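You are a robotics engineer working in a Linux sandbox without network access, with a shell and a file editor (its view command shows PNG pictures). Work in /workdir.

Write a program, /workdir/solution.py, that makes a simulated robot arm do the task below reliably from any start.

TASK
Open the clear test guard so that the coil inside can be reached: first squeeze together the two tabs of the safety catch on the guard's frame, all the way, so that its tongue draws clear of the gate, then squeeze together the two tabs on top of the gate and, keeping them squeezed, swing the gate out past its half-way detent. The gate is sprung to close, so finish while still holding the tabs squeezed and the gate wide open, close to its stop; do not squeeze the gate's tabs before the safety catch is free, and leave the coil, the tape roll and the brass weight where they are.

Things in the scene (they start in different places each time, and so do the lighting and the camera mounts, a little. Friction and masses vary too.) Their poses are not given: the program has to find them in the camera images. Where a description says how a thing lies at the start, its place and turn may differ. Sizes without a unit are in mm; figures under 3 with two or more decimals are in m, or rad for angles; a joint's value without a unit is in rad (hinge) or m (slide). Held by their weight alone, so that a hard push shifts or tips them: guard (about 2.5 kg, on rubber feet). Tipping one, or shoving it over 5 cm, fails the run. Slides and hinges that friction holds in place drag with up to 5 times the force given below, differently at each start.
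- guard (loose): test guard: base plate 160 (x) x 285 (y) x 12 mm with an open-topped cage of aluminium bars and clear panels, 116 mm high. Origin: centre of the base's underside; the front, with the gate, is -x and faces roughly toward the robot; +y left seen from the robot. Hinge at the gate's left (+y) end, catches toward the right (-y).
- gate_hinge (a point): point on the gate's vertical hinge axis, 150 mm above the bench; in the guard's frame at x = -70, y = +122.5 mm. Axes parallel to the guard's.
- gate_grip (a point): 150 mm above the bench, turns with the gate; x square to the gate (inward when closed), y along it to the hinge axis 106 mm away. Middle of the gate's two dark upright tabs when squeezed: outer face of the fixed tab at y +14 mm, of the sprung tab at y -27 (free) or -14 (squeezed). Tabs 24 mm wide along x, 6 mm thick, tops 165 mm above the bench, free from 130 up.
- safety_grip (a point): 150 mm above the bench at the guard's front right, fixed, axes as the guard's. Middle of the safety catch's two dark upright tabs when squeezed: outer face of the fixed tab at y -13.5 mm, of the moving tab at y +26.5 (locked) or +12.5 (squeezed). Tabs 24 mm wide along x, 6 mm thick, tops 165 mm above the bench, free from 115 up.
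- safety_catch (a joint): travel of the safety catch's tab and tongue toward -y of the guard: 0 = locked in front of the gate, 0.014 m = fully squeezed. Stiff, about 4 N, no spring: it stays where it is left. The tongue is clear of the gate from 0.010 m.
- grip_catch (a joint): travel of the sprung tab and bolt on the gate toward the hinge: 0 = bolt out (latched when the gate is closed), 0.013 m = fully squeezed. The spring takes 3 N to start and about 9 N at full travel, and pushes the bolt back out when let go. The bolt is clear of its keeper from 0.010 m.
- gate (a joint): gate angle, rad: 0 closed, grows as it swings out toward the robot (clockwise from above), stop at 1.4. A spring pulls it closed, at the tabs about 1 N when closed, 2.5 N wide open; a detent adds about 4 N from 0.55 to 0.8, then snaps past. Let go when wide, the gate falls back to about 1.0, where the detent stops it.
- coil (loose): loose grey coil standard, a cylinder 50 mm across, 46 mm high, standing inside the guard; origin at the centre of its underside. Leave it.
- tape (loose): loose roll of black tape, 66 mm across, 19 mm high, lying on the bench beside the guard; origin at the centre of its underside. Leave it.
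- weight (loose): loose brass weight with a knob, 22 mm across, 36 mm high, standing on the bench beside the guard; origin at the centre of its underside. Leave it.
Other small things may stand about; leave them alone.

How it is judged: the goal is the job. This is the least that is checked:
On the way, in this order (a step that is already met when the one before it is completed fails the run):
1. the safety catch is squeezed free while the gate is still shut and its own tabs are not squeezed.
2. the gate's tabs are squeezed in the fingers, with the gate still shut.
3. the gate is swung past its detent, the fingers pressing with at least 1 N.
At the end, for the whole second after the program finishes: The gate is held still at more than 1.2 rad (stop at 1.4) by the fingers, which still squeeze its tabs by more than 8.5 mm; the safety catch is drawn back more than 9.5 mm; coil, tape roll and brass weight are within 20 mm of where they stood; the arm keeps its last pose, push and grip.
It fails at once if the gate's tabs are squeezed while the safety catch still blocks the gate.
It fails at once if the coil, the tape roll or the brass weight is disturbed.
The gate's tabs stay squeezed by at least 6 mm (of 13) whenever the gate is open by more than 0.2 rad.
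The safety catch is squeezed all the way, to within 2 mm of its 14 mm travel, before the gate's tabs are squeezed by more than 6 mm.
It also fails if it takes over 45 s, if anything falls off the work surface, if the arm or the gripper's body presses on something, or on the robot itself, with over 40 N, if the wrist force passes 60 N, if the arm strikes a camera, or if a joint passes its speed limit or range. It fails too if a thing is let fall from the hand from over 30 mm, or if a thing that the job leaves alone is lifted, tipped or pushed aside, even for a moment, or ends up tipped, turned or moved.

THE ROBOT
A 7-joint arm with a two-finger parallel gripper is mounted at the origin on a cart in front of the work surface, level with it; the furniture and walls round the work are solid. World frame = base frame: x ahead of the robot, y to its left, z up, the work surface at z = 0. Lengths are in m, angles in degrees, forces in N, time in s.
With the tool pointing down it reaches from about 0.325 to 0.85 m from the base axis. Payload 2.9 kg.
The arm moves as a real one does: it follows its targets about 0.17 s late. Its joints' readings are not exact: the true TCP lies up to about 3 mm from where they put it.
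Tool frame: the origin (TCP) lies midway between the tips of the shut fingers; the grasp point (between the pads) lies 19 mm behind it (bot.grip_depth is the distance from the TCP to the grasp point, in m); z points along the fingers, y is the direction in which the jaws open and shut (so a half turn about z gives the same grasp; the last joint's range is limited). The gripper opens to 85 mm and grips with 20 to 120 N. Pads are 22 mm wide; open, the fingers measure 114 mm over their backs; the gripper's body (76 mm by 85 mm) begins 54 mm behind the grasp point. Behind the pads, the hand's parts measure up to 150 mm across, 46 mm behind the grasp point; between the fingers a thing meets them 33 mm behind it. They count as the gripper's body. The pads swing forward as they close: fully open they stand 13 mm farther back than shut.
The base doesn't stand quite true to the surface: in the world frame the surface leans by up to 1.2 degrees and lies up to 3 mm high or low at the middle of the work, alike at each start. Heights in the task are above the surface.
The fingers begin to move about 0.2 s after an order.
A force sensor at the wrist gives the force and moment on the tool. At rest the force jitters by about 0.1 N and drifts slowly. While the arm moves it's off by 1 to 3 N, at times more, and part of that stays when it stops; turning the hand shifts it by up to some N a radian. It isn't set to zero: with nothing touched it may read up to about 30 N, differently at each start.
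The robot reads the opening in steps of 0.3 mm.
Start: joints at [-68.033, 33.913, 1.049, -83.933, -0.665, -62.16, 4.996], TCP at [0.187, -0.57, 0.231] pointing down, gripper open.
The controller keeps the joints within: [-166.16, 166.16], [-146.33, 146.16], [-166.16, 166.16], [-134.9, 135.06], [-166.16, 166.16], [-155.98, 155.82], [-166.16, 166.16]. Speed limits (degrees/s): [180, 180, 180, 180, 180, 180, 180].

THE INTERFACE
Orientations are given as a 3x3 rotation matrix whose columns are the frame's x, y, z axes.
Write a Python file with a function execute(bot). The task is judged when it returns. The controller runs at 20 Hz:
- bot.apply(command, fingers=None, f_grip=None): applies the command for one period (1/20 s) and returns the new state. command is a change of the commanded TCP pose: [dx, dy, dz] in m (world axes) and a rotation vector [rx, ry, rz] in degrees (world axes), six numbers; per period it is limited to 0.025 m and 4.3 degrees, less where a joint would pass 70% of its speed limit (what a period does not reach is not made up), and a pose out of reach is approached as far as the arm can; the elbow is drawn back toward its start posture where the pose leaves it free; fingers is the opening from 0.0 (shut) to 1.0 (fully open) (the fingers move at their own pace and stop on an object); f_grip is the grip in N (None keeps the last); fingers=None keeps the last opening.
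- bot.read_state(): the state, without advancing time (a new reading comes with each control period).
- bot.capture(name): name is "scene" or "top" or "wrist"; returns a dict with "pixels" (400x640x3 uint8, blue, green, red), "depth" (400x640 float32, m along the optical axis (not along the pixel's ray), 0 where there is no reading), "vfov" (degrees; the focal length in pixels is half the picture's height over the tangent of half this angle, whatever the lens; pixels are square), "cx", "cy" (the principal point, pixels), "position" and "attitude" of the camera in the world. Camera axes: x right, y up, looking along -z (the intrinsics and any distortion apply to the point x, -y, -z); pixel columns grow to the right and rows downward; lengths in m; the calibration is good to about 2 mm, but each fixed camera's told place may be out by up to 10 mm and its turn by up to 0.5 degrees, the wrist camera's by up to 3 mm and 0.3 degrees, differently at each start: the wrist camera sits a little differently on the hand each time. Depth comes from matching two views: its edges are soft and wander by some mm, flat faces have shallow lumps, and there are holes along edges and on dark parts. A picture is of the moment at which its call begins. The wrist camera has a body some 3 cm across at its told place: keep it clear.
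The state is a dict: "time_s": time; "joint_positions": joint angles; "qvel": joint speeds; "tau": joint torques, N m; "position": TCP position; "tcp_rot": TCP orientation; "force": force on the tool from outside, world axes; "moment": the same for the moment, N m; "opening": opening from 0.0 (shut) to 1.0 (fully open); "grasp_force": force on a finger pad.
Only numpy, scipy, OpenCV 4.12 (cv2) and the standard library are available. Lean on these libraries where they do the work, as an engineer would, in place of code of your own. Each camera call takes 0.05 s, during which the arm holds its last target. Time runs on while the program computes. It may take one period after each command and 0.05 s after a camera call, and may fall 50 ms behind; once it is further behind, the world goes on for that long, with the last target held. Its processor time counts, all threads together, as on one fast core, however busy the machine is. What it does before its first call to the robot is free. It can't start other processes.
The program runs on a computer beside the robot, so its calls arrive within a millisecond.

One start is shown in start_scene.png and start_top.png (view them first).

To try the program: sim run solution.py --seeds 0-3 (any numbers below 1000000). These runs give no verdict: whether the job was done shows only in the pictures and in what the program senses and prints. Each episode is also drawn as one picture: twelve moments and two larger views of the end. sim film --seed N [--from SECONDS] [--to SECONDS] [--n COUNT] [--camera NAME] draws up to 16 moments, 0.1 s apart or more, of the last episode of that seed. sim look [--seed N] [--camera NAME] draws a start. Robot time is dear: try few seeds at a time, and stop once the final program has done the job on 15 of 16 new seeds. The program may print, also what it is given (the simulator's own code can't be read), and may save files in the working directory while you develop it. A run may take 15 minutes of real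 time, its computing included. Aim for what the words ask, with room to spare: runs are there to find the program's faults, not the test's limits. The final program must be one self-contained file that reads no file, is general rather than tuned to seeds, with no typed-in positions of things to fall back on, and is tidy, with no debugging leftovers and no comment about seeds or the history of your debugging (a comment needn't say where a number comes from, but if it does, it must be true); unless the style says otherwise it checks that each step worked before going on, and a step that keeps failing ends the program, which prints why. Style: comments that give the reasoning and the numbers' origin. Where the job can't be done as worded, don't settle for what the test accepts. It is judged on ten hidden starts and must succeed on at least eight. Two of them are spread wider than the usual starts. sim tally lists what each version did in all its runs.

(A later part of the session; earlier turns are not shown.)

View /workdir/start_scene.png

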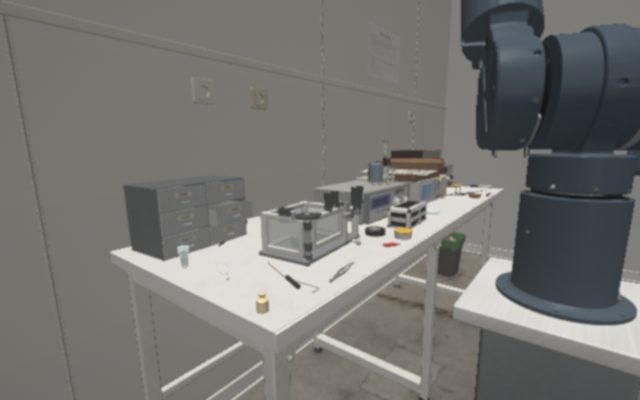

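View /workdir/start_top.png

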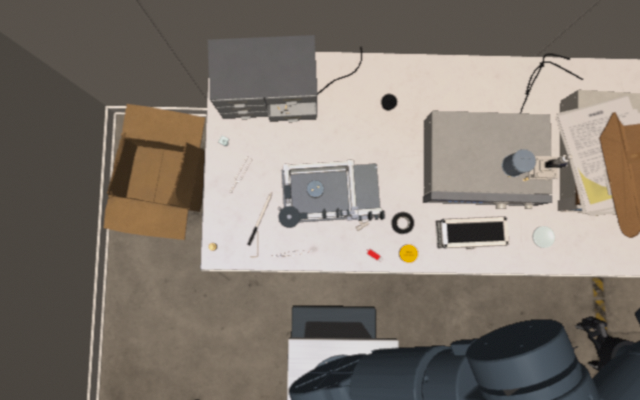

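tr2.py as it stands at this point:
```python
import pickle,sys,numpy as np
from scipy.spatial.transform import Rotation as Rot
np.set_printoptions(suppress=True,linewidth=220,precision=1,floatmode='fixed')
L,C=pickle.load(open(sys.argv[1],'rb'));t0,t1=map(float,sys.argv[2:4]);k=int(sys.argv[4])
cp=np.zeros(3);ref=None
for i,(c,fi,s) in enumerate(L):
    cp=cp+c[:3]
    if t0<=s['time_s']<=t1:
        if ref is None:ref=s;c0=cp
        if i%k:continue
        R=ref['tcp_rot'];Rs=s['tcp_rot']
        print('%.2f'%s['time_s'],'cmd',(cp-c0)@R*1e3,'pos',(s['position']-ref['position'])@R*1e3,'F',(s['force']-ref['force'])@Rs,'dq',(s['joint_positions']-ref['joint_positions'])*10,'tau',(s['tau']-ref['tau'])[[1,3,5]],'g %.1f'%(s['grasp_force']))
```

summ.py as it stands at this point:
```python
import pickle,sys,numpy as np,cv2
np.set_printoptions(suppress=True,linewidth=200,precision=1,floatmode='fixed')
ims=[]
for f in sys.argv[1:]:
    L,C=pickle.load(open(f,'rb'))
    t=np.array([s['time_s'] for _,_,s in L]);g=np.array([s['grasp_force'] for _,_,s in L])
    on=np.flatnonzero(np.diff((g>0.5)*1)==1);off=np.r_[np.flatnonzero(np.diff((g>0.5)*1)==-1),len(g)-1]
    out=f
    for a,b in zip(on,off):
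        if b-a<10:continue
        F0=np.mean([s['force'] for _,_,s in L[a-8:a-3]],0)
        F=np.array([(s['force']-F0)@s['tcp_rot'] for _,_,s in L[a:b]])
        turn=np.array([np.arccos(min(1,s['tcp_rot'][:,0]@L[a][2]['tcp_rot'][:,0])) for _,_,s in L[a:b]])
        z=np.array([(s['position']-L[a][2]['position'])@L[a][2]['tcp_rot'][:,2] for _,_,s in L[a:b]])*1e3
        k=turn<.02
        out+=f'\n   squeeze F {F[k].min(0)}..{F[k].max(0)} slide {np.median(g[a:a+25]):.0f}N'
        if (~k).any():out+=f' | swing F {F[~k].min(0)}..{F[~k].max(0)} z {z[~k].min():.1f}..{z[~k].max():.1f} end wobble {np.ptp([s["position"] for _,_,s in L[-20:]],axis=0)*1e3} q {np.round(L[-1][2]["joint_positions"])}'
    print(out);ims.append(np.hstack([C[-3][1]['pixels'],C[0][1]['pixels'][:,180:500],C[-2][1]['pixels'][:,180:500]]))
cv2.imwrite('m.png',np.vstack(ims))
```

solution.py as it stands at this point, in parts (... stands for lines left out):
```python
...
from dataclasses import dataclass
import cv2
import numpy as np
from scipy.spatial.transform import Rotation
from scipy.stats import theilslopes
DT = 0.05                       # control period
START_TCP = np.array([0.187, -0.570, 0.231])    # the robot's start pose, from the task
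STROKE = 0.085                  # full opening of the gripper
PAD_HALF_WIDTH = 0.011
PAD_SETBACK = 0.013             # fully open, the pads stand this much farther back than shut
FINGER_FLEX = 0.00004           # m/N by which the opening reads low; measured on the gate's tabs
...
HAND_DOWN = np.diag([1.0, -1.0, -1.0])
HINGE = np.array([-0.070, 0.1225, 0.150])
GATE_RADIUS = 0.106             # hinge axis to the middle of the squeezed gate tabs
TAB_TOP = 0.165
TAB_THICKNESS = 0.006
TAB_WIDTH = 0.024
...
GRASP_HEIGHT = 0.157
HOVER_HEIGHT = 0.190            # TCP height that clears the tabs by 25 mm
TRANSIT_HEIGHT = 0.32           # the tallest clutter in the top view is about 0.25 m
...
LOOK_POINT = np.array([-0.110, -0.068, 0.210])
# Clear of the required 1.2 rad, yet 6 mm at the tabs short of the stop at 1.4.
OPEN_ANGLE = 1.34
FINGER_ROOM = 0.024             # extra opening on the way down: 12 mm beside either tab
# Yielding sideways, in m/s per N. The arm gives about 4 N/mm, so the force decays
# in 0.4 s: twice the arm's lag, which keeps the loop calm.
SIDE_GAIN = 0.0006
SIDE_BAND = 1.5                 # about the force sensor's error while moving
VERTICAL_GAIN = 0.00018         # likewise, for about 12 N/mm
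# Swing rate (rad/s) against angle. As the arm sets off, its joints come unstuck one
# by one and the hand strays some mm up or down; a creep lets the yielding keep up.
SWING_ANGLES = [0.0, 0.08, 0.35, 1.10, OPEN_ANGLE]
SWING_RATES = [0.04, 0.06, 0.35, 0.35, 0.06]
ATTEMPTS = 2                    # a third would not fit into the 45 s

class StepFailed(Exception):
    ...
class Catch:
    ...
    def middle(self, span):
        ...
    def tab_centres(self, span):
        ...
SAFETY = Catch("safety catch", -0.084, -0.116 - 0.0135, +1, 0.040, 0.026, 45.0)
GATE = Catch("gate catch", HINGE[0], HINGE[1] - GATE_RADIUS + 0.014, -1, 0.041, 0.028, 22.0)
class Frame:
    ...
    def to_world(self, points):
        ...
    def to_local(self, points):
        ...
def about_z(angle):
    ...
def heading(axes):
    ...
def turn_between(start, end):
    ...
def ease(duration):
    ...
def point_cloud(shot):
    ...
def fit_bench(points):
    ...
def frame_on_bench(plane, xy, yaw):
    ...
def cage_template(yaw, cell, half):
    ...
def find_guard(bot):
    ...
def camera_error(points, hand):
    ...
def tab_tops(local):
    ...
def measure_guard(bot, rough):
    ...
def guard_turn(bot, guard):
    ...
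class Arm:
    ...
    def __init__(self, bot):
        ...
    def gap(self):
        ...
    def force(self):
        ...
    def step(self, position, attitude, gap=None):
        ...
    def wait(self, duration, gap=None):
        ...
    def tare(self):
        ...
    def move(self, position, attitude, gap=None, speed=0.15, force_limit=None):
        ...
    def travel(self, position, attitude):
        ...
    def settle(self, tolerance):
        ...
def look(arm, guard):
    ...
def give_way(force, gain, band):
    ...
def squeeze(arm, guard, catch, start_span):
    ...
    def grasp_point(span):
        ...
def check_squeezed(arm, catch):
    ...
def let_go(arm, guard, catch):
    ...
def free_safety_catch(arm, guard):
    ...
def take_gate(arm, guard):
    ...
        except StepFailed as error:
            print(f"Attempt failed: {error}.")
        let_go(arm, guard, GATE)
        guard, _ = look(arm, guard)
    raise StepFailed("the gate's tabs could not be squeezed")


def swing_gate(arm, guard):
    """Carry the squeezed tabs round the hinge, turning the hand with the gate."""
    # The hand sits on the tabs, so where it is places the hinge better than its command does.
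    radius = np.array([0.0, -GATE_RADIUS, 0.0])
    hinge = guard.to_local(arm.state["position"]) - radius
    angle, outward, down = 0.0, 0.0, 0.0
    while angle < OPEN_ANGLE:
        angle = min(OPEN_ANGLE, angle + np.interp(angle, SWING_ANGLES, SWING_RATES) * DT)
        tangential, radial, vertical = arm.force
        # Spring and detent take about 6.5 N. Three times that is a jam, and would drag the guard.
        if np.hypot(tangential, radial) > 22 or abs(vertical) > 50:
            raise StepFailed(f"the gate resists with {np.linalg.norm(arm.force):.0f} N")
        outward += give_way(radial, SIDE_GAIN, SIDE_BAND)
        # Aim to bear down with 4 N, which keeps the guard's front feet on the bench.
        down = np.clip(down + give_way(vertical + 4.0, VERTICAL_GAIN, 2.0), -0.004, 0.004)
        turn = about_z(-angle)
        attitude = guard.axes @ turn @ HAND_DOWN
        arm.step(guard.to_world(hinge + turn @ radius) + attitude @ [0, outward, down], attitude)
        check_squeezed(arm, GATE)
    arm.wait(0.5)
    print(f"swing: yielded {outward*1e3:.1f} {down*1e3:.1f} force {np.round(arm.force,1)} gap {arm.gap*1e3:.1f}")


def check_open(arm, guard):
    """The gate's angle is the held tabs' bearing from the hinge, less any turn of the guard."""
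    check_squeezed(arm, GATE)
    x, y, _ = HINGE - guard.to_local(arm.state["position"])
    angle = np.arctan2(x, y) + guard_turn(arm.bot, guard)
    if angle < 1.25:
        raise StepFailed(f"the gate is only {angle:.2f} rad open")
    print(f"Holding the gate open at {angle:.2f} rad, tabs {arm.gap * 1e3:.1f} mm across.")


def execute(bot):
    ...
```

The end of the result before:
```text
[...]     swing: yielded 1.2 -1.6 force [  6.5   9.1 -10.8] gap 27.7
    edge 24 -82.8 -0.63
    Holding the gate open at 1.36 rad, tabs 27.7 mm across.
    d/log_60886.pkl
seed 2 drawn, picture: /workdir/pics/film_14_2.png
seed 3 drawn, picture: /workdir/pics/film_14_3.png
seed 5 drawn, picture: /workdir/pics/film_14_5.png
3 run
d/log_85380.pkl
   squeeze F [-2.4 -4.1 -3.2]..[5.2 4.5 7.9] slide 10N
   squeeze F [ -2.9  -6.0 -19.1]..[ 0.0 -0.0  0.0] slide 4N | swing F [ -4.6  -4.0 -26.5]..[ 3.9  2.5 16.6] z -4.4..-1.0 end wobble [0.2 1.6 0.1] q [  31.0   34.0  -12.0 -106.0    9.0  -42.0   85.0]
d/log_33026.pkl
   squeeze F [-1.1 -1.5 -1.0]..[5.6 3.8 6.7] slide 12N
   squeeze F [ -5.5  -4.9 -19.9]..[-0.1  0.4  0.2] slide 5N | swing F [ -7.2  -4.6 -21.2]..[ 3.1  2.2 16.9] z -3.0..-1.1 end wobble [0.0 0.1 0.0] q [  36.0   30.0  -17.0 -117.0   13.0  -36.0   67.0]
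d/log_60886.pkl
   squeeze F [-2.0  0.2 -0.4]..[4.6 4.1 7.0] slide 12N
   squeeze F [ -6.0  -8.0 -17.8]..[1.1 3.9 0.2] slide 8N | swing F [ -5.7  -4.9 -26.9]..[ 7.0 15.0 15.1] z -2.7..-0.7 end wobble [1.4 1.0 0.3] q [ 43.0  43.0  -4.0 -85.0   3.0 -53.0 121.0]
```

```bash
cd /workdir; python3 tr2.py d/log_85380.pkl 18.3 32 4 | cut -c1-175; echo; python3 tr2.py d/log_60886.pkl 19.2 33 4 | cut -c1-175
```

View /workdir/m.png

```text
18.37 cmd [0.0 0.0 0.0] pos [ 0.0  0.2 -0.1] F [-0.1  0.0 -0.2] dq [-0.0 -0.0 -0.2  0.0 -0.0  0.0 -0.0] tau [-1.2  0.3 -0.0] g 0.0
18.57 cmd [-0.0 -0.1 -0.0] pos [ 0.1 -0.5 -0.1] F [-0.8 -3.3 -2.0] dq [ 0.3 -0.1  0.1  0.1  0.3 -0.0 -0.3] tau [-5.7  1.6 -0.2] g 1.5
18.77 cmd [-0.0 -1.3 -0.3] pos [ 0.1 -1.2 -0.1] F [-1.2 -6.1 -5.3] dq [ 0.4 -0.2  0.2  0.2  1.3 -0.1 -0.4] tau [-8.6  2.6 -0.4] g 3.1
18.97 cmd [-0.0 -2.4 -0.5] pos [ 0.2 -2.0 -0.3] F [-0.9 -2.1 -6.1] dq [ 1.7 -0.3 -0.1  0.3  0.9 -0.1 -0.1] tau [-10.1   3.4  -0.9] g 4.3
19.17 cmd [-0.0 -3.2 -0.7] pos [ 0.2 -2.8 -0.4] F [-1.2 -1.0 -7.8] dq [ 2.7 -0.3 -0.2  0.3  0.8 -0.1 -0.1] tau [-11.5   4.3  -1.4] g 4.5
19.37 cmd [-0.0 -4.0 -0.9] pos [ 0.3 -3.6 -0.5] F [-1.3 -0.7 -9.0] dq [ 3.5 -0.4 -0.2  0.3  0.7 -0.2  0.5] tau [-12.9   5.0  -1.9] g 5.1
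19.57 cmd [-0.0 -4.8 -1.1] pos [ 0.3 -4.4 -0.6] F [ -1.6  -0.6 -10.2] dq [ 4.4 -0.4 -0.3  0.4  0.7 -0.2  1.2] tau [-14.3   5.7  -2.4] g 5.7
19.77 cmd [-0.0 -5.7 -1.3] pos [ 0.3 -5.2 -0.8] F [ -1.5  -2.2 -11.6] dq [ 5.4 -0.5 -0.6  0.4  0.8 -0.2  2.0] tau [-15.6   6.4  -2.8] g 7.3
19.97 cmd [-0.0 -6.6 -1.5] pos [ 0.3 -6.0 -0.9] F [ -1.9  -1.8 -13.1] dq [ 6.3 -0.5 -0.7  0.5  0.8 -0.3  2.8] tau [-16.8   7.1  -3.3] g 7.8
20.17 cmd [-0.0 -7.4 -1.6] pos [ 0.4 -6.7 -1.0] F [ -2.4  -1.3 -15.0] dq [ 7.2 -0.6 -0.8  0.5  0.7 -0.3  3.6] tau [-17.9   7.7  -3.6] g 8.3
20.37 cmd [-0.0 -7.4 -1.6] pos [ 0.4 -7.5 -1.1] F [ -2.9  -2.2 -17.0] dq [ 7.9 -0.7 -0.7  0.6  0.7 -0.4  4.1] tau [-18.2   8.1  -3.9] g 9.5
20.57 cmd [-0.0 -7.6 -1.6] pos [ 0.5 -7.9 -1.2] F [ -3.1  -3.6 -19.1] dq [ 8.2 -0.7 -0.7  0.6  0.8 -0.4  4.1] tau [-18.0   8.3  -3.9] g 20.3
20.77 cmd [-0.0 -7.8 -1.6] pos [ 0.5 -7.9 -1.2] F [ -2.8  -2.6 -18.8] dq [ 8.4 -0.7 -0.7  0.6  0.7 -0.4  4.3] tau [-17.7   8.5  -3.9] g 20.3
20.97 cmd [-0.0 -7.9 -1.6] pos [ 0.4 -7.9 -1.2] F [ -2.6  -3.6 -17.8] dq [ 8.6 -0.7 -1.0  0.6  0.8 -0.3  4.5] tau [-17.4   8.6  -3.9] g 20.7
21.17 cmd [-0.0 -8.1 -1.6] pos [ 0.4 -7.9 -1.2] F [ -2.4  -3.0 -17.5] dq [ 8.8 -0.7 -1.2  0.6  0.8 -0.3  4.6] tau [-17.2   8.7  -4.0] g 20.4
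21.37 cmd [-0.9 -7.6 -1.2] pos [ 0.4 -7.9 -1.2] F [ -2.5  -2.5 -17.2] dq [ 8.9 -0.7 -1.2  0.6  0.7 -0.3  4.9] tau [-15.0   5.5  -2.9] g 20.5
21.57 cmd [-1.7 -7.9 -1.6] pos [ 0.0 -7.9 -1.2] F [ -1.8  -3.1 -14.7] dq [ 9.5 -0.6 -2.5  0.6  2.3 -0.2  6.9] tau [-21.4   0.8  -1.9] g 20.8
21.77 cmd [-2.7 -8.1 -1.9] pos [-0.6 -7.9 -1.3] F [ -2.4  -2.0 -12.6] dq [10.9 -0.5 -4.1  0.4  3.3 -0.3 10.5] tau [-28.7  -3.8  -1.4] g 20.8
21.97 cmd [-3.7 -8.1 -2.1] pos [-1.3 -8.0 -1.3] F [ -3.1  -1.1 -11.2] dq [12.1 -0.4 -5.7  0.2  4.4 -0.4 14.4] tau [-35.6  -6.6  -0.8] g 21.0
22.17 cmd [-4.7 -8.2 -2.4] pos [-2.6 -8.0 -1.2] F [ -2.6  -1.8 -16.3] dq [13.3 -0.6 -7.3 -0.9  5.6 -0.3 19.3] tau [-42.7  -6.3   0.0] g 21.1
22.37 cmd [-5.8 -8.3 -2.8] pos [-3.7 -8.0 -1.2] F [ -2.3  -2.1 -19.3] dq [14.5 -0.8 -8.9 -1.6  6.9 -0.2 24.1] tau [-51.7  -7.1   0.7] g 21.2
22.57 cmd [-6.9 -8.4 -3.3] pos [-4.9 -8.0 -1.2] F [ -2.4  -2.1 -22.1] dq [ 15.8  -0.9 -10.5  -2.4   8.1  -0.2  29.3] tau [-62.1  -8.0   1.2] g 21.3
22.77 cmd [-8.1 -8.6 -4.0] pos [-6.1 -8.1 -1.1] F [ -2.6  -2.2 -25.3] dq [ 17.2  -1.0 -12.1  -3.3   9.3  -0.1  34.8] tau [-74.0  -8.9   1.4] g 21.4
22.97 cmd [-9.4 -8.8 -4.6] pos [-7.6 -8.2 -1.2] F [ -1.1  -1.6 -18.2] dq [ 18.5  -1.6 -13.7  -4.7  10.6   0.1  41.3] tau [-71.0  -7.9   1.6] g 20.6
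23.17 cmd [-10.9  -9.0  -4.8] pos [-9.0 -8.3 -1.2] F [ -0.8  -1.0 -14.8] dq [ 19.9  -2.3 -15.4  -6.6  12.1   1.3  47.7] tau [-74.7  -7.0  -0.1] g 20.7
23.37 cmd [-12.8  -9.2  -4.8] pos [-10.7  -8.5  -1.3] F [ -0.6  -1.4 -13.9] dq [ 21.7  -3.0 -17.6  -8.6  13.9   2.3  55.6] tau [-75.2  -7.1   0.2] g 20.7
23.57 cmd [-15.1  -9.5  -4.8] pos [-12.7  -8.7  -1.3] F [ -0.4  -0.9 -13.6] dq [ 23.9  -3.8 -20.3 -11.0  16.1   3.7  64.9] tau [-75.1  -7.1   0.2] g 20.7
23.77 cmd [-18.0  -9.9  -4.8] pos [-15.1  -9.0  -1.3] F [ -0.6  -1.1 -13.4] dq [ 26.8  -4.8 -23.6 -13.9  18.9   5.4  76.5] tau [-75.1  -7.2   0.2] g 20.8
23.97 cmd [-21.5 -10.6  -4.8] pos [-18.1  -9.5  -1.3] F [ -0.8  -0.7 -12.8] dq [ 30.4  -6.0 -27.8 -17.5  22.3   7.6  90.8] tau [-75.0  -7.3   0.2] g 20.8
24.17 cmd [-25.8 -11.6  -4.8] pos [-21.7 -10.2  -1.3] F [ -0.3  -1.1 -12.5] dq [ 35.1  -7.4 -32.9 -21.8  26.6  10.2 108.4] tau [-74.9  -7.4   0.2] g 20.8
24.37 cmd [-31.0 -13.0  -4.8] pos [-26.2 -11.2  -1.3] F [ -0.7  -0.4 -12.2] dq [ 41.1  -9.0 -39.2 -27.0  31.9  13.2 130.4] tau [-74.7  -7.5   0.2] g 20.8
24.57 cmd [-37.4 -15.2  -4.8] pos [-31.6 -12.8  -1.3] F [ -0.3  -0.2 -11.8] dq [ 48.8 -10.8 -47.1 -33.2  38.5  16.9 157.7] tau [-74.4  -7.6   0.3] g 20.9
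24.77 cmd [-44.1 -18.0  -4.8] pos [-38.1 -15.0  -1.3] F [ -0.6  -0.5 -10.7] dq [ 58.6 -12.9 -56.5 -40.5  46.5  21.1 191.2] tau [-73.9  -7.4   0.2] g 20.9
24.97 cmd [-50.7 -21.3  -4.8] pos [-44.9 -17.9  -1.4] F [-0.4 -0.6 -9.9] dq [ 69.5 -14.9 -66.2 -47.9  54.7  25.4 227.6] tau [-73.4  -7.3   0.2] g 21.0
25.17 cmd [-57.0 -25.0  -4.8] pos [-51.4 -21.3  -1.4] F [-0.0 -0.2 -9.3] dq [ 80.7 -16.8 -75.5 -55.1  62.6  29.4 265.2] tau [-73.0  -7.2   0.2] g 21.0
25.37 cmd [-63.1 -29.2  -4.8] pos [-57.7 -25.1  -1.4] F [-0.5  0.4 -8.9] dq [ 92.2 -18.5 -84.3 -61.9  70.2  33.1 303.6] tau [-72.5  -7.2   0.2] g 21.0
25.57 cmd [-68.8 -33.8  -4.8] pos [-63.3 -29.0  -1.5] F [ 1.8  0.5 -7.3] dq [103.8 -19.9 -92.7 -68.1  77.1  37.1 341.7] tau [-73.2  -7.6  -0.3] g 21.5
25.77 cmd [-74.2 -38.8  -4.8] pos [-69.3 -33.8  -1.5] F [ 1.2  0.7 -7.8] dq [ 115.8  -21.3 -100.6  -74.0   84.1   39.9  382.3] tau [-72.0  -7.1   0.0] g 21.2
25.97 cmd [-79.3 -44.2  -4.8] pos [-74.8 -38.9  -1.5] F [ 0.4  1.1 -7.2] dq [ 128.0  -22.4 -108.0  -79.2   90.8   42.5  423.5] tau [-71.4  -6.9   0.2] g 21.2
26.17 cmd [-83.9 -49.9  -4.8] pos [-79.9 -44.4  -1.5] F [-0.1  1.2 -7.1] dq [ 140.3  -23.2 -114.9  -83.9   97.1   44.7  465.4] tau [-70.8  -6.7   0.3] g 21.2
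26.37 cmd [-88.2 -55.9  -4.8] pos [-84.6 -50.2  -1.6] F [-0.8  1.1 -7.4] dq [ 152.7  -23.8 -121.4  -87.8  103.1   46.6  508.1] tau [-70.3  -6.6   0.5] g 21.1
26.57 cmd [-92.0 -62.1  -4.8] pos [-88.8 -56.3  -1.6] F [ 0.7  1.7 -6.9] dq [ 165.1  -24.0 -127.5  -91.0  108.6   48.3  551.1] tau [-69.8  -6.6   0.4] g 21.2
26.77 cmd [-95.3 -68.6  -4.8] pos [-92.4 -62.5  -1.7] F [ 0.8  1.1 -6.2] dq [ 177.3  -24.0 -133.2  -93.5  113.7   49.6  594.4] tau [-67.2  -6.5   0.2] g 21.4
26.97 cmd [-97.7 -74.1  -4.8] pos [-95.6 -68.8  -1.8] F [ 1.1  1.1 -2.7] dq [ 188.9  -23.9 -137.8  -95.4  118.1   50.6  637.0] tau [-64.3  -6.0   0.2] g 21.4
27.17 cmd [-99.4 -78.5  -4.8] pos [-97.9 -74.2  -1.8] F [ 1.1  0.5 -3.8] dq [ 197.6  -24.0 -140.4  -96.7  120.5   51.2  673.4] tau [-79.0  -6.7   0.2] g 21.5
27.37 cmd [-100.5  -82.0   -4.6] pos [-99.9 -79.1  -2.4] F [ 2.1 -3.5 15.0] dq [ 203.6  -26.0 -140.5  -99.3  121.7   52.7  705.3] tau [-80.9  -4.0  -1.1] g 23.0
27.57 cmd [-101.1  -84.7   -4.0] pos [-101.6  -82.3   -4.0] F [ 1.4 -2.0 16.3] dq [ 207.5  -28.9 -140.4 -101.0  121.7   52.1  728.9] tau [-79.4  -2.4   0.4] g 25.9
27.77 cmd [-101.7  -86.9   -3.3] pos [-102.3  -84.1   -4.4] F [-2.4  0.7 13.9] dq [ 209.7  -30.2 -140.2 -102.2  121.9   52.9  747.5] tau [-80.2  -1.4   1.4] g 27.4
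27.97 cmd [-102.1  -88.5   -2.8] pos [-102.3  -86.7   -3.9] F [-1.5  1.5 12.9] dq [ 210.3  -31.1 -136.3 -103.6  118.5   54.8  765.1] tau [-80.7  -0.9   2.0] g 26.2
28.17 cmd [-102.3  -89.4   -2.4] pos [-102.1  -88.8   -3.4] F [-0.6  1.9 12.9] dq [ 210.2  -32.1 -132.3 -105.1  114.7   56.7  778.9] tau [-80.9  -0.9   2.0] g 25.4
28.37 cmd [-102.3  -89.4   -2.4] pos [-101.8  -90.8   -3.2] F [ 3.2 -0.3 14.8] dq [ 210.0  -33.6 -127.9 -106.8  110.1   58.7  787.7] tau [-82.1  -1.3   1.1] g 25.8
28.57 cmd [-102.3  -89.4   -2.4] pos [-101.5  -92.0   -3.2] F [ 2.0 -2.0 15.8] dq [ 207.6  -35.8 -122.5 -108.6  105.8   59.9  790.6] tau [-80.8  -2.3   0.5] g 26.4
28.82 cmd [-102.3  -89.4   -2.4] pos [-101.9  -90.9   -3.1] F [-1.8 -1.3 13.8] dq [ 202.6  -38.0 -117.3 -110.7  101.4   60.2  793.2] tau [-79.8  -2.7   0.8] g 26.0
29.02 cmd [-102.3  -89.4   -2.4] pos [-101.9  -90.4   -3.0] F [-3.5 -0.6 13.0] dq [ 199.6  -39.5 -113.4 -112.4   97.8   60.8  796.5] tau [-79.3  -2.6   0.9] g 26.1
29.22 cmd [-102.3  -89.4   -2.4] pos [-102.0  -90.0   -3.1] F [-3.9 -0.3 12.4] dq [ 196.7  -41.2 -109.7 -114.1   94.1   61.6  800.0] tau [-78.6  -2.5   1.1] g 26.3
29.42 cmd [-102.3  -89.4   -2.4] pos [-102.0  -89.9   -3.0] F [-4.5  0.1 12.2] dq [ 194.3  -42.6 -106.1 -115.7   90.7   62.3  803.2] tau [-78.5  -2.5   1.1] g 26.5
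29.62 cmd [-102.3  -89.4   -2.4] pos [-102.0  -89.8   -3.0] F [-4.7  0.2 12.1] dq [ 192.0  -44.0 -102.7 -117.1   87.5   62.9  806.1] tau [-78.2  -2.4   1.2] g 26.7

19.36 cmd [0.0 0.0 0.0] pos [ 0.0 -0.2 -0.1] F [ 0.1 -0.3 -0.0] dq [ 0.5 -0.0  0.0 -0.0 -0.8  0.0  0.0] tau [-0.4 -0.1 -0.0] g 0.0
19.56 cmd [-0.0 -0.5 -0.1] pos [-0.1 -0.8 -0.2] F [ 0.2 -1.7 -0.7] dq [ 0.8 -0.0  0.1  0.1 -0.7  0.1 -0.0] tau [-0.4  0.2 -0.2] g 0.9
19.76 cmd [-0.0 -1.5 -0.4] pos [-0.0 -1.5 -0.3] F [-0.3 -5.1 -2.6] dq [ 1.0 -0.2  0.4  0.3 -0.5  0.3  0.6] tau [ 2.8  4.2 -2.0] g 5.4
19.96 cmd [-0.0 -2.9 -0.6] pos [-0.0 -2.2 -0.5] F [-1.3 -8.1 -4.4] dq [ 1.2 -0.3  0.6  0.5 -0.3  0.5  1.3] tau [ 7.1 10.1 -3.5] g 7.8
20.16 cmd [-0.0 -4.4 -0.8] pos [-0.3 -3.0 -0.7] F [ 0.9 -6.4 -5.1] dq [ 2.3 -0.3  0.4  0.6 -0.5  0.6  3.1] tau [12.7 17.3 -5.1] g 7.6
20.36 cmd [-0.0 -5.8 -1.0] pos [-0.4 -3.8 -0.8] F [ 1.1 -7.3 -6.6] dq [ 3.1 -0.3  0.5  0.7 -1.2  0.7  4.6] tau [13.7 24.4 -6.8] g 8.8
20.56 cmd [-0.0 -7.3 -1.2] pos [-0.1 -4.6 -0.8] F [ -0.9  -6.1 -15.0] dq [ 4.0  0.2  0.3  1.7 -1.9  0.4  5.3] tau [11.6 25.6 -8.5] g 8.9
20.76 cmd [-0.0 -8.6 -1.4] pos [ 0.1 -5.4 -0.9] F [ -2.8  -4.4 -15.4] dq [ 4.8  0.7  0.3  2.7 -2.3  0.1  6.3] tau [ 10.8  27.3 -10.2] g 8.9
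20.96 cmd [-0.0 -9.7 -1.5] pos [ 0.4 -6.3 -1.0] F [ -3.8  -2.6 -15.4] dq [ 5.4  1.1  0.3  3.6 -2.7 -0.2  7.4] tau [ 10.7  28.2 -11.6] g 8.7
21.16 cmd [ -0.0 -10.2  -1.6] pos [ 0.5 -7.1 -0.9] F [ -3.7  -1.1 -15.1] dq [ 5.8  1.5  0.8  4.3 -3.3 -0.4  8.5] tau [  9.5  28.8 -12.8] g 8.7
21.36 cmd [ -0.0 -10.2  -1.6] pos [ 0.6 -7.8 -1.0] F [ -3.8  -2.2 -15.6] dq [ 6.0  1.5  1.1  4.7 -3.3 -0.4  8.7] tau [  9.8  28.6 -13.1] g 14.0
21.56 cmd [ -0.0 -10.3  -1.6] pos [ 0.6 -7.9 -1.0] F [ -4.3  -2.2 -16.6] dq [ 6.0  1.5  1.2  4.7 -3.3 -0.4  8.6] tau [  9.9  28.8 -13.1] g 20.7
21.76 cmd [ -0.0 -10.4  -1.6] pos [ 0.6 -7.9 -1.0] F [ -4.2  -1.9 -16.6] dq [ 5.9  1.5  1.2  4.7 -3.4 -0.5  8.6] tau [ 10.1  29.1 -13.2] g 20.6
21.96 cmd [ -0.0 -10.4  -1.6] pos [ 0.5 -7.9 -1.0] F [ -4.1  -1.4 -16.8] dq [ 5.9  1.5  1.3  4.7 -3.4 -0.5  8.9] tau [ 10.1  29.2 -13.3] g 20.5
22.16 cmd [ 0.3 -7.3 -1.4] pos [ 0.5 -7.9 -1.0] F [ -4.1  -1.3 -16.9] dq [ 5.9  1.5  1.3  4.7 -3.4 -0.5  8.9] tau [  9.4  28.8 -13.2] g 20.5
22.36 cmd [-0.5 -7.3 -1.8] pos [ 0.5 -7.9 -1.0] F [ -4.1  -1.3 -16.9] dq [ 5.9  1.5  1.3  4.7 -3.4 -0.5  8.9] tau [ -4.9  16.5 -10.9] g 20.5
22.56 cmd [-1.4 -7.3 -2.2] pos [ 0.4 -7.9 -1.0] F [ -5.0  -1.1 -17.4] dq [ 5.9  1.5  1.3  4.6 -3.4 -0.6 11.6] tau [-13.0  11.2 -10.1] g 21.0
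22.76 cmd [-2.4 -7.4 -2.6] pos [ 0.2 -7.9 -1.0] F [ -4.9   0.6 -17.8] dq [ 6.3  1.5  1.2  4.6 -3.6 -0.7 15.4] tau [-21.4   6.4  -9.6] g 21.3
22.96 cmd [-3.4 -7.3 -3.0] pos [-0.2 -8.0 -1.0] F [ -4.7   2.7 -16.1] dq [ 7.4  1.5  0.4  4.4 -3.7 -0.9 19.9] tau [-30.5   1.2  -9.0] g 21.1
23.16 cmd [-4.5 -7.2 -3.4] pos [-0.6 -8.0 -1.1] F [ -5.7   2.6 -14.0] dq [ 8.7  1.6 -0.8  4.3 -3.6 -0.9 24.6] tau [-40.2  -5.1  -8.3] g 21.4
23.36 cmd [-5.6 -7.2 -3.7] pos [-1.8 -7.9 -1.0] F [ -4.8   1.2 -19.4] dq [10.3  1.4 -2.1  3.3 -3.1 -0.6 30.4] tau [-49.4  -3.2  -7.3] g 21.6
23.56 cmd [-6.8 -7.3 -4.3] pos [-2.9 -7.9 -0.9] F [ -4.5   0.4 -21.2] dq [11.7  1.2 -3.6  2.5 -1.7 -0.5 36.3] tau [-59.7  -4.4  -6.7] g 21.8
23.76 cmd [-8.0 -7.4 -4.9] pos [-4.1 -7.9 -0.8] F [ -4.6   0.3 -25.6] dq [13.2  1.1 -5.1  1.8 -0.6 -0.5 42.7] tau [-71.2  -5.5  -6.1] g 22.2
23.96 cmd [-9.5 -7.5 -5.3] pos [-5.4 -8.0 -0.8] F [ -4.0  -0.0 -25.2] dq [14.8  0.8 -6.6  0.9  0.6 -0.3 49.4] tau [-73.3  -6.5  -5.6] g 22.2
24.16 cmd [-11.2  -7.7  -5.3] pos [-7.5 -8.0 -0.9] F [ -2.6  -0.9 -20.1] dq [16.7 -0.0 -8.1 -1.0  2.4 -0.1 58.0] tau [-73.8  -5.6  -4.1] g 20.5
24.36 cmd [-13.3  -8.0  -5.3] pos [-9.8 -8.2 -0.9] F [ -1.8  -2.5 -18.9] dq [ 19.1  -0.7 -10.2  -2.8   4.5   0.2  67.9] tau [-74.2  -6.3  -1.8] g 20.4
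24.56 cmd [-15.9  -8.5  -5.3] pos [-12.5  -8.4  -1.0] F [ -0.5  -3.7 -17.4] dq [ 22.1  -1.5 -12.9  -4.8   6.9   0.6  80.3] tau [-74.5  -7.0   0.5] g 20.5
24.76 cmd [-19.0  -9.3  -5.3] pos [-14.9  -8.8  -1.0] F [ -0.9  -2.3 -18.1] dq [ 25.9  -2.4 -16.5  -7.6   9.7   2.7  94.4] tau [-74.2  -6.6  -0.6] g 20.6
24.96 cmd [-22.9 -10.1  -5.3] pos [-18.2  -9.3  -1.0] F [ -0.9  -1.9 -18.5] dq [ 30.7  -3.4 -20.8 -10.7  13.2   4.7 112.2] tau [-74.1  -6.6  -0.5] g 20.6
25.16 cmd [-27.7 -11.4  -5.3] pos [-22.2 -10.0  -1.0] F [ -0.6  -0.9 -18.2] dq [ 36.6  -4.6 -26.1 -14.5  17.7   7.1 134.2] tau [-73.9  -6.5  -0.4] g 20.5
25.36 cmd [-33.5 -13.2  -5.3] pos [-27.2 -11.2  -1.0] F [ -0.9  -1.3 -18.4] dq [ 44.1  -5.9 -32.6 -18.8  23.1  10.0 161.4] tau [-73.6  -6.5  -0.3] g 20.5
25.56 cmd [-40.3 -15.7  -5.3] pos [-33.2 -12.9  -1.0] F [ -0.9  -0.9 -18.1] dq [ 53.5  -7.2 -40.5 -23.6  29.8  13.1 195.1] tau [-73.2  -6.3  -0.3] g 20.5
25.76 cmd [-47.0 -18.8  -5.3] pos [-40.0 -15.4  -1.0] F [ -0.9   0.0 -18.1] dq [ 64.5  -8.4 -49.3 -28.3  37.2  16.2 234.1] tau [-72.7  -6.0  -0.2] g 20.5
25.96 cmd [-53.5 -22.3  -5.3] pos [-46.7 -18.4  -1.1] F [ -0.6   0.5 -17.6] dq [ 75.8  -9.2 -57.7 -32.4  44.4  18.9 274.7] tau [-72.3  -5.8  -0.1] g 20.5
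26.16 cmd [-59.7 -26.3  -5.3] pos [-53.2 -21.8  -1.1] F [ -1.4   1.0 -18.1] dq [ 86.9  -9.7 -65.4 -35.8  51.0  21.1 316.0] tau [-72.0  -5.6  -0.0] g 20.5
26.36 cmd [-65.7 -30.7  -5.3] pos [-59.4 -25.7  -1.1] F [ -0.3   0.8 -17.6] dq [ 97.9  -9.9 -72.5 -38.3  57.1  22.8 357.9] tau [-71.5  -5.4   0.1] g 20.6
26.56 cmd [-71.3 -35.6  -5.3] pos [-65.1 -29.8  -1.2] F [  1.3   0.5 -14.0] dq [108.5  -9.8 -79.1 -40.1  62.5  24.3 399.7] tau [-66.9  -4.7  -0.1] g 21.5
26.76 cmd [-76.5 -40.8  -5.3] pos [-71.1 -34.9  -1.3] F [  0.9   0.6 -10.0] dq [119.0  -9.6 -84.6 -41.3  68.1  25.0 443.5] tau [-57.8  -3.5  -0.1] g 21.0
26.96 cmd [-81.4 -46.3  -5.3] pos [-76.8 -40.4  -1.4] F [ 1.1 -1.1 -1.4] dq [129.2  -9.3 -89.5 -41.7  73.2  25.5 487.9] tau [-44.2  -1.1  -0.4] g 21.6
27.16 cmd [-85.8 -52.3  -5.1] pos [-82.1 -46.3  -1.6] F [ 1.9 -5.0  8.7] dq [138.9  -8.9 -93.7 -41.9  77.8  26.3 532.9] tau [-25.3   5.8  -1.5] g 22.4
27.36 cmd [-89.6 -58.6  -4.7] pos [-87.9 -51.6  -1.8] F [ 0.1 -3.5 13.3] dq [148.3  -8.7 -97.3 -42.3  81.9  26.0 577.3] tau [ 3.4 19.2 -3.0] g 22.5
27.56 cmd [-93.0 -65.2  -4.2] pos [-92.2 -56.6  -1.6] F [-0.0 -4.9  4.1] dq [ 157.1   -7.5 -100.9  -41.6   84.6   26.3  620.3] tau [ 4.7 33.4 -4.9] g 24.7
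27.76 cmd [-95.8 -71.3  -4.1] pos [-95.7 -63.0  -1.5] F [ 0.0  4.3 -5.5] dq [ 165.4   -5.1 -103.9  -38.0   87.5   24.8  664.8] tau [ 7.1 32.7 -7.9] g 23.6
27.96 cmd [-98.4 -76.0  -4.2] pos [-98.5 -68.9  -1.4] F [  0.2   9.0 -10.8] dq [ 172.2   -3.2 -105.5  -34.9   89.1   24.0  704.9] tau [  7.9  33.8 -10.8] g 23.2
28.16 cmd [-100.7  -79.6   -4.4] pos [-100.5  -73.8   -1.4] F [ 0.3  8.5 -8.5] dq [ 176.8   -2.4 -105.5  -33.1   89.4   24.1  737.8] tau [  7.2  33.8 -12.5] g 24.0
28.36 cmd [-102.3  -82.5   -4.4] pos [-101.8  -77.3   -1.5] F [-1.3  4.2 -2.9] dq [ 179.8   -2.0 -105.3  -32.1   89.4   24.7  763.4] tau [  5.2  33.2 -13.4] g 26.1
28.56 cmd [-103.1  -85.0   -4.2] pos [-102.6  -80.0   -2.2] F [-3.5 -0.5 12.9] dq [ 181.2   -1.4 -104.6  -29.2   89.6   22.1  785.1] tau [  2.1  34.8 -13.8] g 28.0
28.76 cmd [-103.6  -86.9   -3.6] pos [-103.7  -84.3   -2.6] F [ 0.2 -2.4 15.0] dq [ 181.0   -1.3 -100.9  -26.2   89.3   19.7  805.3] tau [ -3.9  35.5 -13.8] g 26.2
28.96 cmd [-103.9  -88.4   -3.0] pos [-104.4  -86.5   -2.4] F [ 3.2 -2.0 14.7] dq [180.8  -1.3 -96.8 -25.4  85.1  18.7 820.3] tau [-12.8  36.6 -13.2] g 24.9
29.16 cmd [-103.9  -88.6   -2.9] pos [-105.4  -89.3   -1.9] F [ 4.4 -2.1 11.5] dq [180.8  -1.4 -92.3 -25.2  80.8  18.6 830.4] tau [-34.7  32.9 -12.1] g 24.2
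29.36 cmd [-103.9  -88.6   -2.9] pos [-105.6  -90.5   -1.7] F [ 6.8  3.0 -0.0] dq [179.5  -1.8 -87.8 -25.1  76.1  17.9 836.1] tau [-57.9  22.3 -10.7] g 23.0
29.61 cmd [-103.9  -88.6   -2.9] pos [-105.8  -91.7   -1.3] F [  6.7  12.7 -16.7] dq [176.7  -2.4 -82.0 -25.1  71.3  16.6 840.2] tau [-81.1  10.4  -9.2] g 21.9
29.81 cmd [-103.9  -88.6   -2.9] pos [-105.2  -92.6   -1.4] F [ 6.7  9.5 -8.9] dq [174.7  -3.1 -78.4 -25.2  68.2  17.0 843.0] tau [-78.9   2.1  -8.2] g 23.3
30.01 cmd [-103.9  -88.6   -2.9] pos [-104.6  -92.6   -1.4] F [ 5.9  6.4 -8.2] dq [172.1  -4.3 -74.2 -26.3  64.2  17.4 845.1] tau [-82.4   2.2  -7.1] g 23.3
30.21 cmd [-103.9  -88.6   -2.9] pos [-104.6  -92.5   -1.5] F [ 5.5  4.9 -6.5] dq [169.7  -5.6 -70.3 -27.9  60.7  17.7 847.5] tau [-82.6   1.6  -6.1] g 23.3
30.41 cmd [-103.9  -88.6   -2.9] pos [-104.6  -92.4   -1.5] F [ 5.1  3.8 -5.5] dq [167.6  -6.8 -66.7 -29.3  57.4  17.9 849.8] tau [-82.9   1.2  -5.2] g 23.3
```

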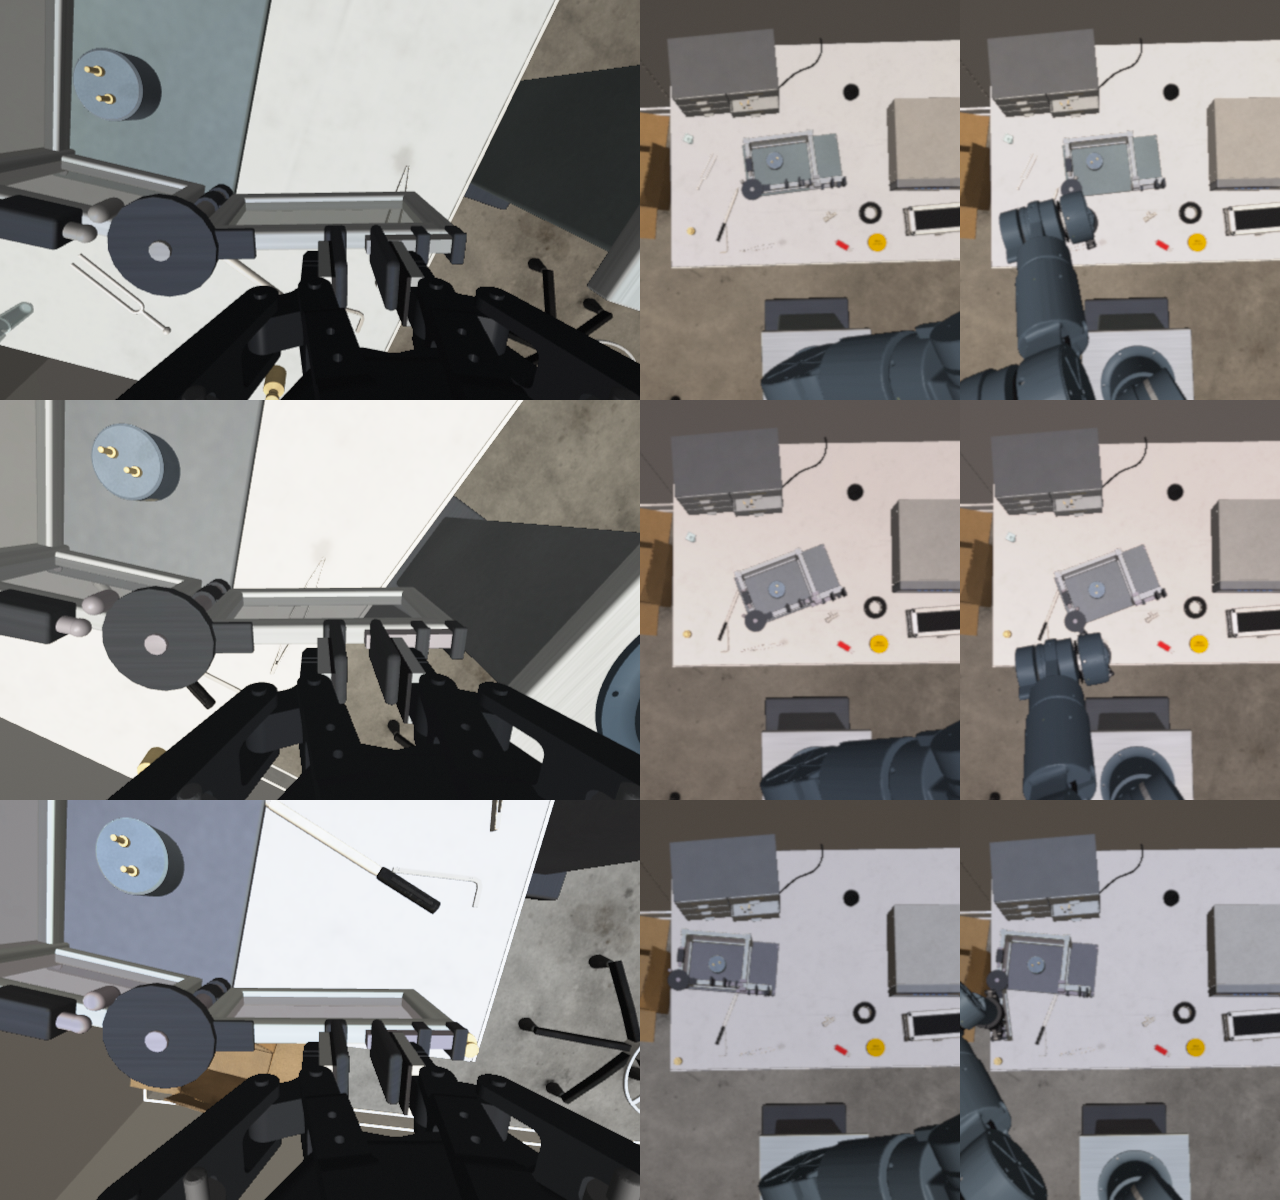

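```bash
cd /workdir; python3 - <<'E'
s=open('solution.py').read()
def rep(a,b):
    global s
    assert a in s,a
    s=s.replace(a,b)
a=s.index('def swing_gate');b=s.index('def check_open')
s=s[:a]+'''def swing_angles():
    """The gate's angle in each period: the swing, then 2 s for the forces to ease off."""
    angles = [0.0]
    while angles[-1] < OPEN_ANGLE:
        angles.append(angles[-1] + np.interp(angles[-1], SWING_ANGLES, SWING_RATES) * DT)
    return angles[:-1] + [OPEN_ANGLE] * round(2.0 / DT)


def swing_gate(arm, guard):
    """Carry the squeezed tabs round the hinge, turning the hand with the gate."""
    # The hand sits on the tabs, so where it is places the hinge better than its command does.
    radius = np.array([0.0, -GATE_RADIUS, 0.0])
    hinge = guard.to_local(arm.state["position"]) - radius
    outward, down = 0.0, 0.0
    for angle in swing_angles():
        tangential, radial, vertical = arm.force
        # Spring and detent take about 6.5 N, so 25 N is a jam; the wrist's limit is 60 N.
        if np.hypot(tangential, radial) > 25 or abs(vertical) > 50:
            raise StepFailed(f"the gate resists with {np.linalg.norm(arm.force):.0f} N")
        outward += give_way(radial, SIDE_GAIN, SIDE_BAND)
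        # Bear down with 2 to 12 N and rise by little: a pull of some 13 N lifts the
        # guard's front feet, and the hand bobs up wherever the shoulder reverses.
        down = np.clip(down + give_way(vertical + 7.0, VERTICAL_GAIN, 5.0), -0.002, 0.004)
        turn = about_z(-angle)
        attitude = guard.axes @ turn @ HAND_DOWN
        arm.step(guard.to_world(hinge + turn @ radius) + attitude @ [0, outward, down], attitude)
        check_squeezed(arm, GATE)
    arm.wait(0.5)
    print(f"swing: yielded {outward*1e3:.1f} {down*1e3:.1f} force {np.round(arm.force,1)} gap {arm.gap*1e3:.1f}")


'''+s[b:]
rep("VERTICAL_GAIN = 0.00018         # likewise, for about 12 N/mm","VERTICAL_GAIN = 0.0004          # less, as the arm is stiffer up and down")
open('solution.py','w').write(s)
E
cat solution.py wrap_tail.py > dev.py; rm d/log*; sim run dev.py --seeds 2,5,6,7 | tee o.txt | grep -v settle; python3 summ.py $(grep -o 'd/log.*pkl' o.txt)
```

View /workdir/m.png

```text
seed 2: ran (33.12 s, 0.27 s of it while the program computed)
  peaks (forces smoothed over 0.04 s; joint_speed as a share of its limit): {'wrist_N': 34.75, 'joint_speed': 0.19}
  printed:
    top view: match 0.72
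    camera error -1.9 0.8
    guard [635.3  51.7  -1.4] 6.00 off rough [-10.9  -1.2  -8.1] misfit 0.7 travel 1.7
    safety catch: gap 24.6 grasp 44.2 yielded 0.3 force [-1.5  2.4  1.4]
    camera error -2.3 0.8
    guard [634.8  51.3  -1.4] 5.63 off rough [-0.5 -0.3  0. ] misfit 0.6 travel 14.1
    Safety catch drawn back 14.1 mm.
    gate catch: gap 28.0 grasp 20.4 yielded -1.7 force [ -2.1  -3.  -17.6]
    swing: yielded 0.0 -2.0 force [  3.1  -1.6 -10.4] gap 28.0
    edge 24 -81.5 -0.45
    Holding the gate open at 1.34 rad, tabs 28.0 mm across.
    d/log_85380.pkl
seed 5: ran (34.01 s, 0.26 s of it while the program computed)
  peaks (forces smoothed over 0.04 s; joint_speed as a share of its limit): {'wrist_N': 35.31, 'joint_speed': 0.21}
  printed:
    top view: match 0.72
    camera error 1.7 1.3
    guard [651.5 239.6  -4.9] -5.24 off rough [-2.2 -2.7  0.7] misfit 0.1 travel 0.8
    safety catch: gap 24.9 grasp 44.5 yielded 0.5 force [1.  3.8 5.9]
    camera error 1.6 1.4
    guard [651.2 239.8  -4.9] -5.51 off rough [-0.3  0.1 -0. ] misfit 0.3 travel 14.2
    Safety catch drawn back 14.2 mm.
    gate catch: gap 28.0 grasp 20.5 yielded -3.9 force [ -4.2  -1.5 -17. ]
    swing: yielded 2.4 -2.0 force [ 5.9 -3.7 -5. ] gap 28.1
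    edge 24 -81.3 -0.49
    Holding the gate open at 1.35 rad, tabs 28.1 mm across.
    d/log_60886.pkl
seed 6: ran (32.89 s, 0.24 s of it while the program computed)
  peaks (forces smoothed over 0.04 s; joint_speed as a share of its limit): {'wrist_N': 25.28, 'joint_speed': 0.18}
  printed:
    top view: match 0.71
    camera error -0.2 1.7
    guard [610.4  -5.8  -0.8] 10.48 off rough [-2.8  4.9 -6.8] misfit 0.2 travel 0.4
    safety catch: gap 24.6 grasp 44.2 yielded 3.5 force [-0.4  4.4  1.4]
    camera error -0.6 1.6
    guard [610.4  -5.6  -0.7] 10.56 off rough [0.  0.2 0.1] misfit 0.3 travel 14.3
    Safety catch drawn back 14.3 mm.
    gate catch: gap 28.0 grasp 20.5 yielded -1.1 force [ -4.4  -1.9 -17.2]
    swing: yielded 1.6 1.5 force [ 7.6  1.7 -1.7] gap 27.9
    edge 24 -81.0 -0.03
    Holding the gate open at 1.35 rad, tabs 27.9 mm across.
    d/log_22096.pkl
seed 7: ran (33.29 s, 0.24 s of it while the program computed)
  peaks (forces smoothed over 0.04 s; joint_speed as a share of its limit): {'wrist_N': 31.11, 'joint_speed': 0.19}
  printed:
    top view: match 0.72
    camera error -0.1 -0.2
    guard [615.5  29.5  -2.3] -2.93 off rough [-6.4 -0.9  1. ] misfit 0.2 travel 1.6
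    safety catch: gap 24.9 grasp 44.3 yielded 2.0 force [2.6 3.6 3. ]
    camera error -0.5 -0.2
    guard [615.5  29.5  -2.2] -3.09 off rough [-0.1 -0.   0.1] misfit 0.3 travel 14.4
    Safety catch drawn back 14.4 mm.
    gate catch: gap 28.0 grasp 20.4 yielded -1.5 force [  0.6  -3.1 -18.3]
    swing: yielded -2.5 -1.5 force [ 4.1 -1.8 -9.9] gap 28.0
    edge 24 -77.9 -0.4
    Holding the gate open at 1.35 rad, tabs 28.0 mm across.
    d/log_83517.pkl
seed 2 drawn, picture: /workdir/pics/film_18_2.png
seed 5 drawn, picture: /workdir/pics/film_18_5.png
seed 6 drawn, picture: /workdir/pics/film_18_6.png
seed 7 drawn, picture: /workdir/pics/film_18_7.png
4 run
d/log_85380.pkl
   squeeze F [-2.4 -4.1 -3.2]..[5.2 4.5 7.9] slide 10N
   squeeze F [ -2.9  -6.0 -19.1]..[ 0.0 -0.0  0.0] slide 4N | swing F [ -4.9  -3.1 -34.6]..[ 3.8  3.8 -8.6] z -1.2..-0.6 end wobble [0.0 0.0 0.0] q [  30.0   34.0  -10.0 -107.0    8.0  -41.0   87.0]
d/log_60886.pkl
   squeeze F [-2.0  0.2 -0.4]..[4.6 4.1 7.0] slide 12N
   squeeze F [ -5.8  -8.0 -17.9]..[1.1 3.9 0.2] slide 8N | swing F [ -5.7  -8.2 -35.6]..[ 8.4 13.8  8.4] z -1.7..-0.5 end wobble [0.0 0.3 0.0] q [ 42.0  43.0  -2.0 -86.0   1.0 -52.0 122.0]
d/log_22096.pkl
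   squeeze F [-2.7 -2.0 -2.8]..[3.8 6.7 6.5] slide 8N
   squeeze F [ -5.3  -4.6 -20.0]..[ 0.0  0.4 -0.1] slide 5N | swing F [ -4.6  -6.0 -24.7]..[ 7.8  5.1 13.1] z -2.1..-1.1 end wobble [0.0 0.0 0.0] q [  24.0   30.0  -12.0 -113.0   10.0  -38.0   72.0]
d/log_83517.pkl
   squeeze F [-2.2 -1.2 -2.0]..[5.2 5.5 7.2] slide 12N
   squeeze F [ -0.7  -5.0 -20.0]..[ 1.1 -0.3 -0.1] slide 5N | swing F [ -5.0  -5.5 -30.8]..[ 4.9  4.8 11.8] z -1.9..-0.2 end wobble [0.0 0.0 0.0] q [  30.0   34.0  -10.0 -107.0    8.0  -41.0   96.0]
```

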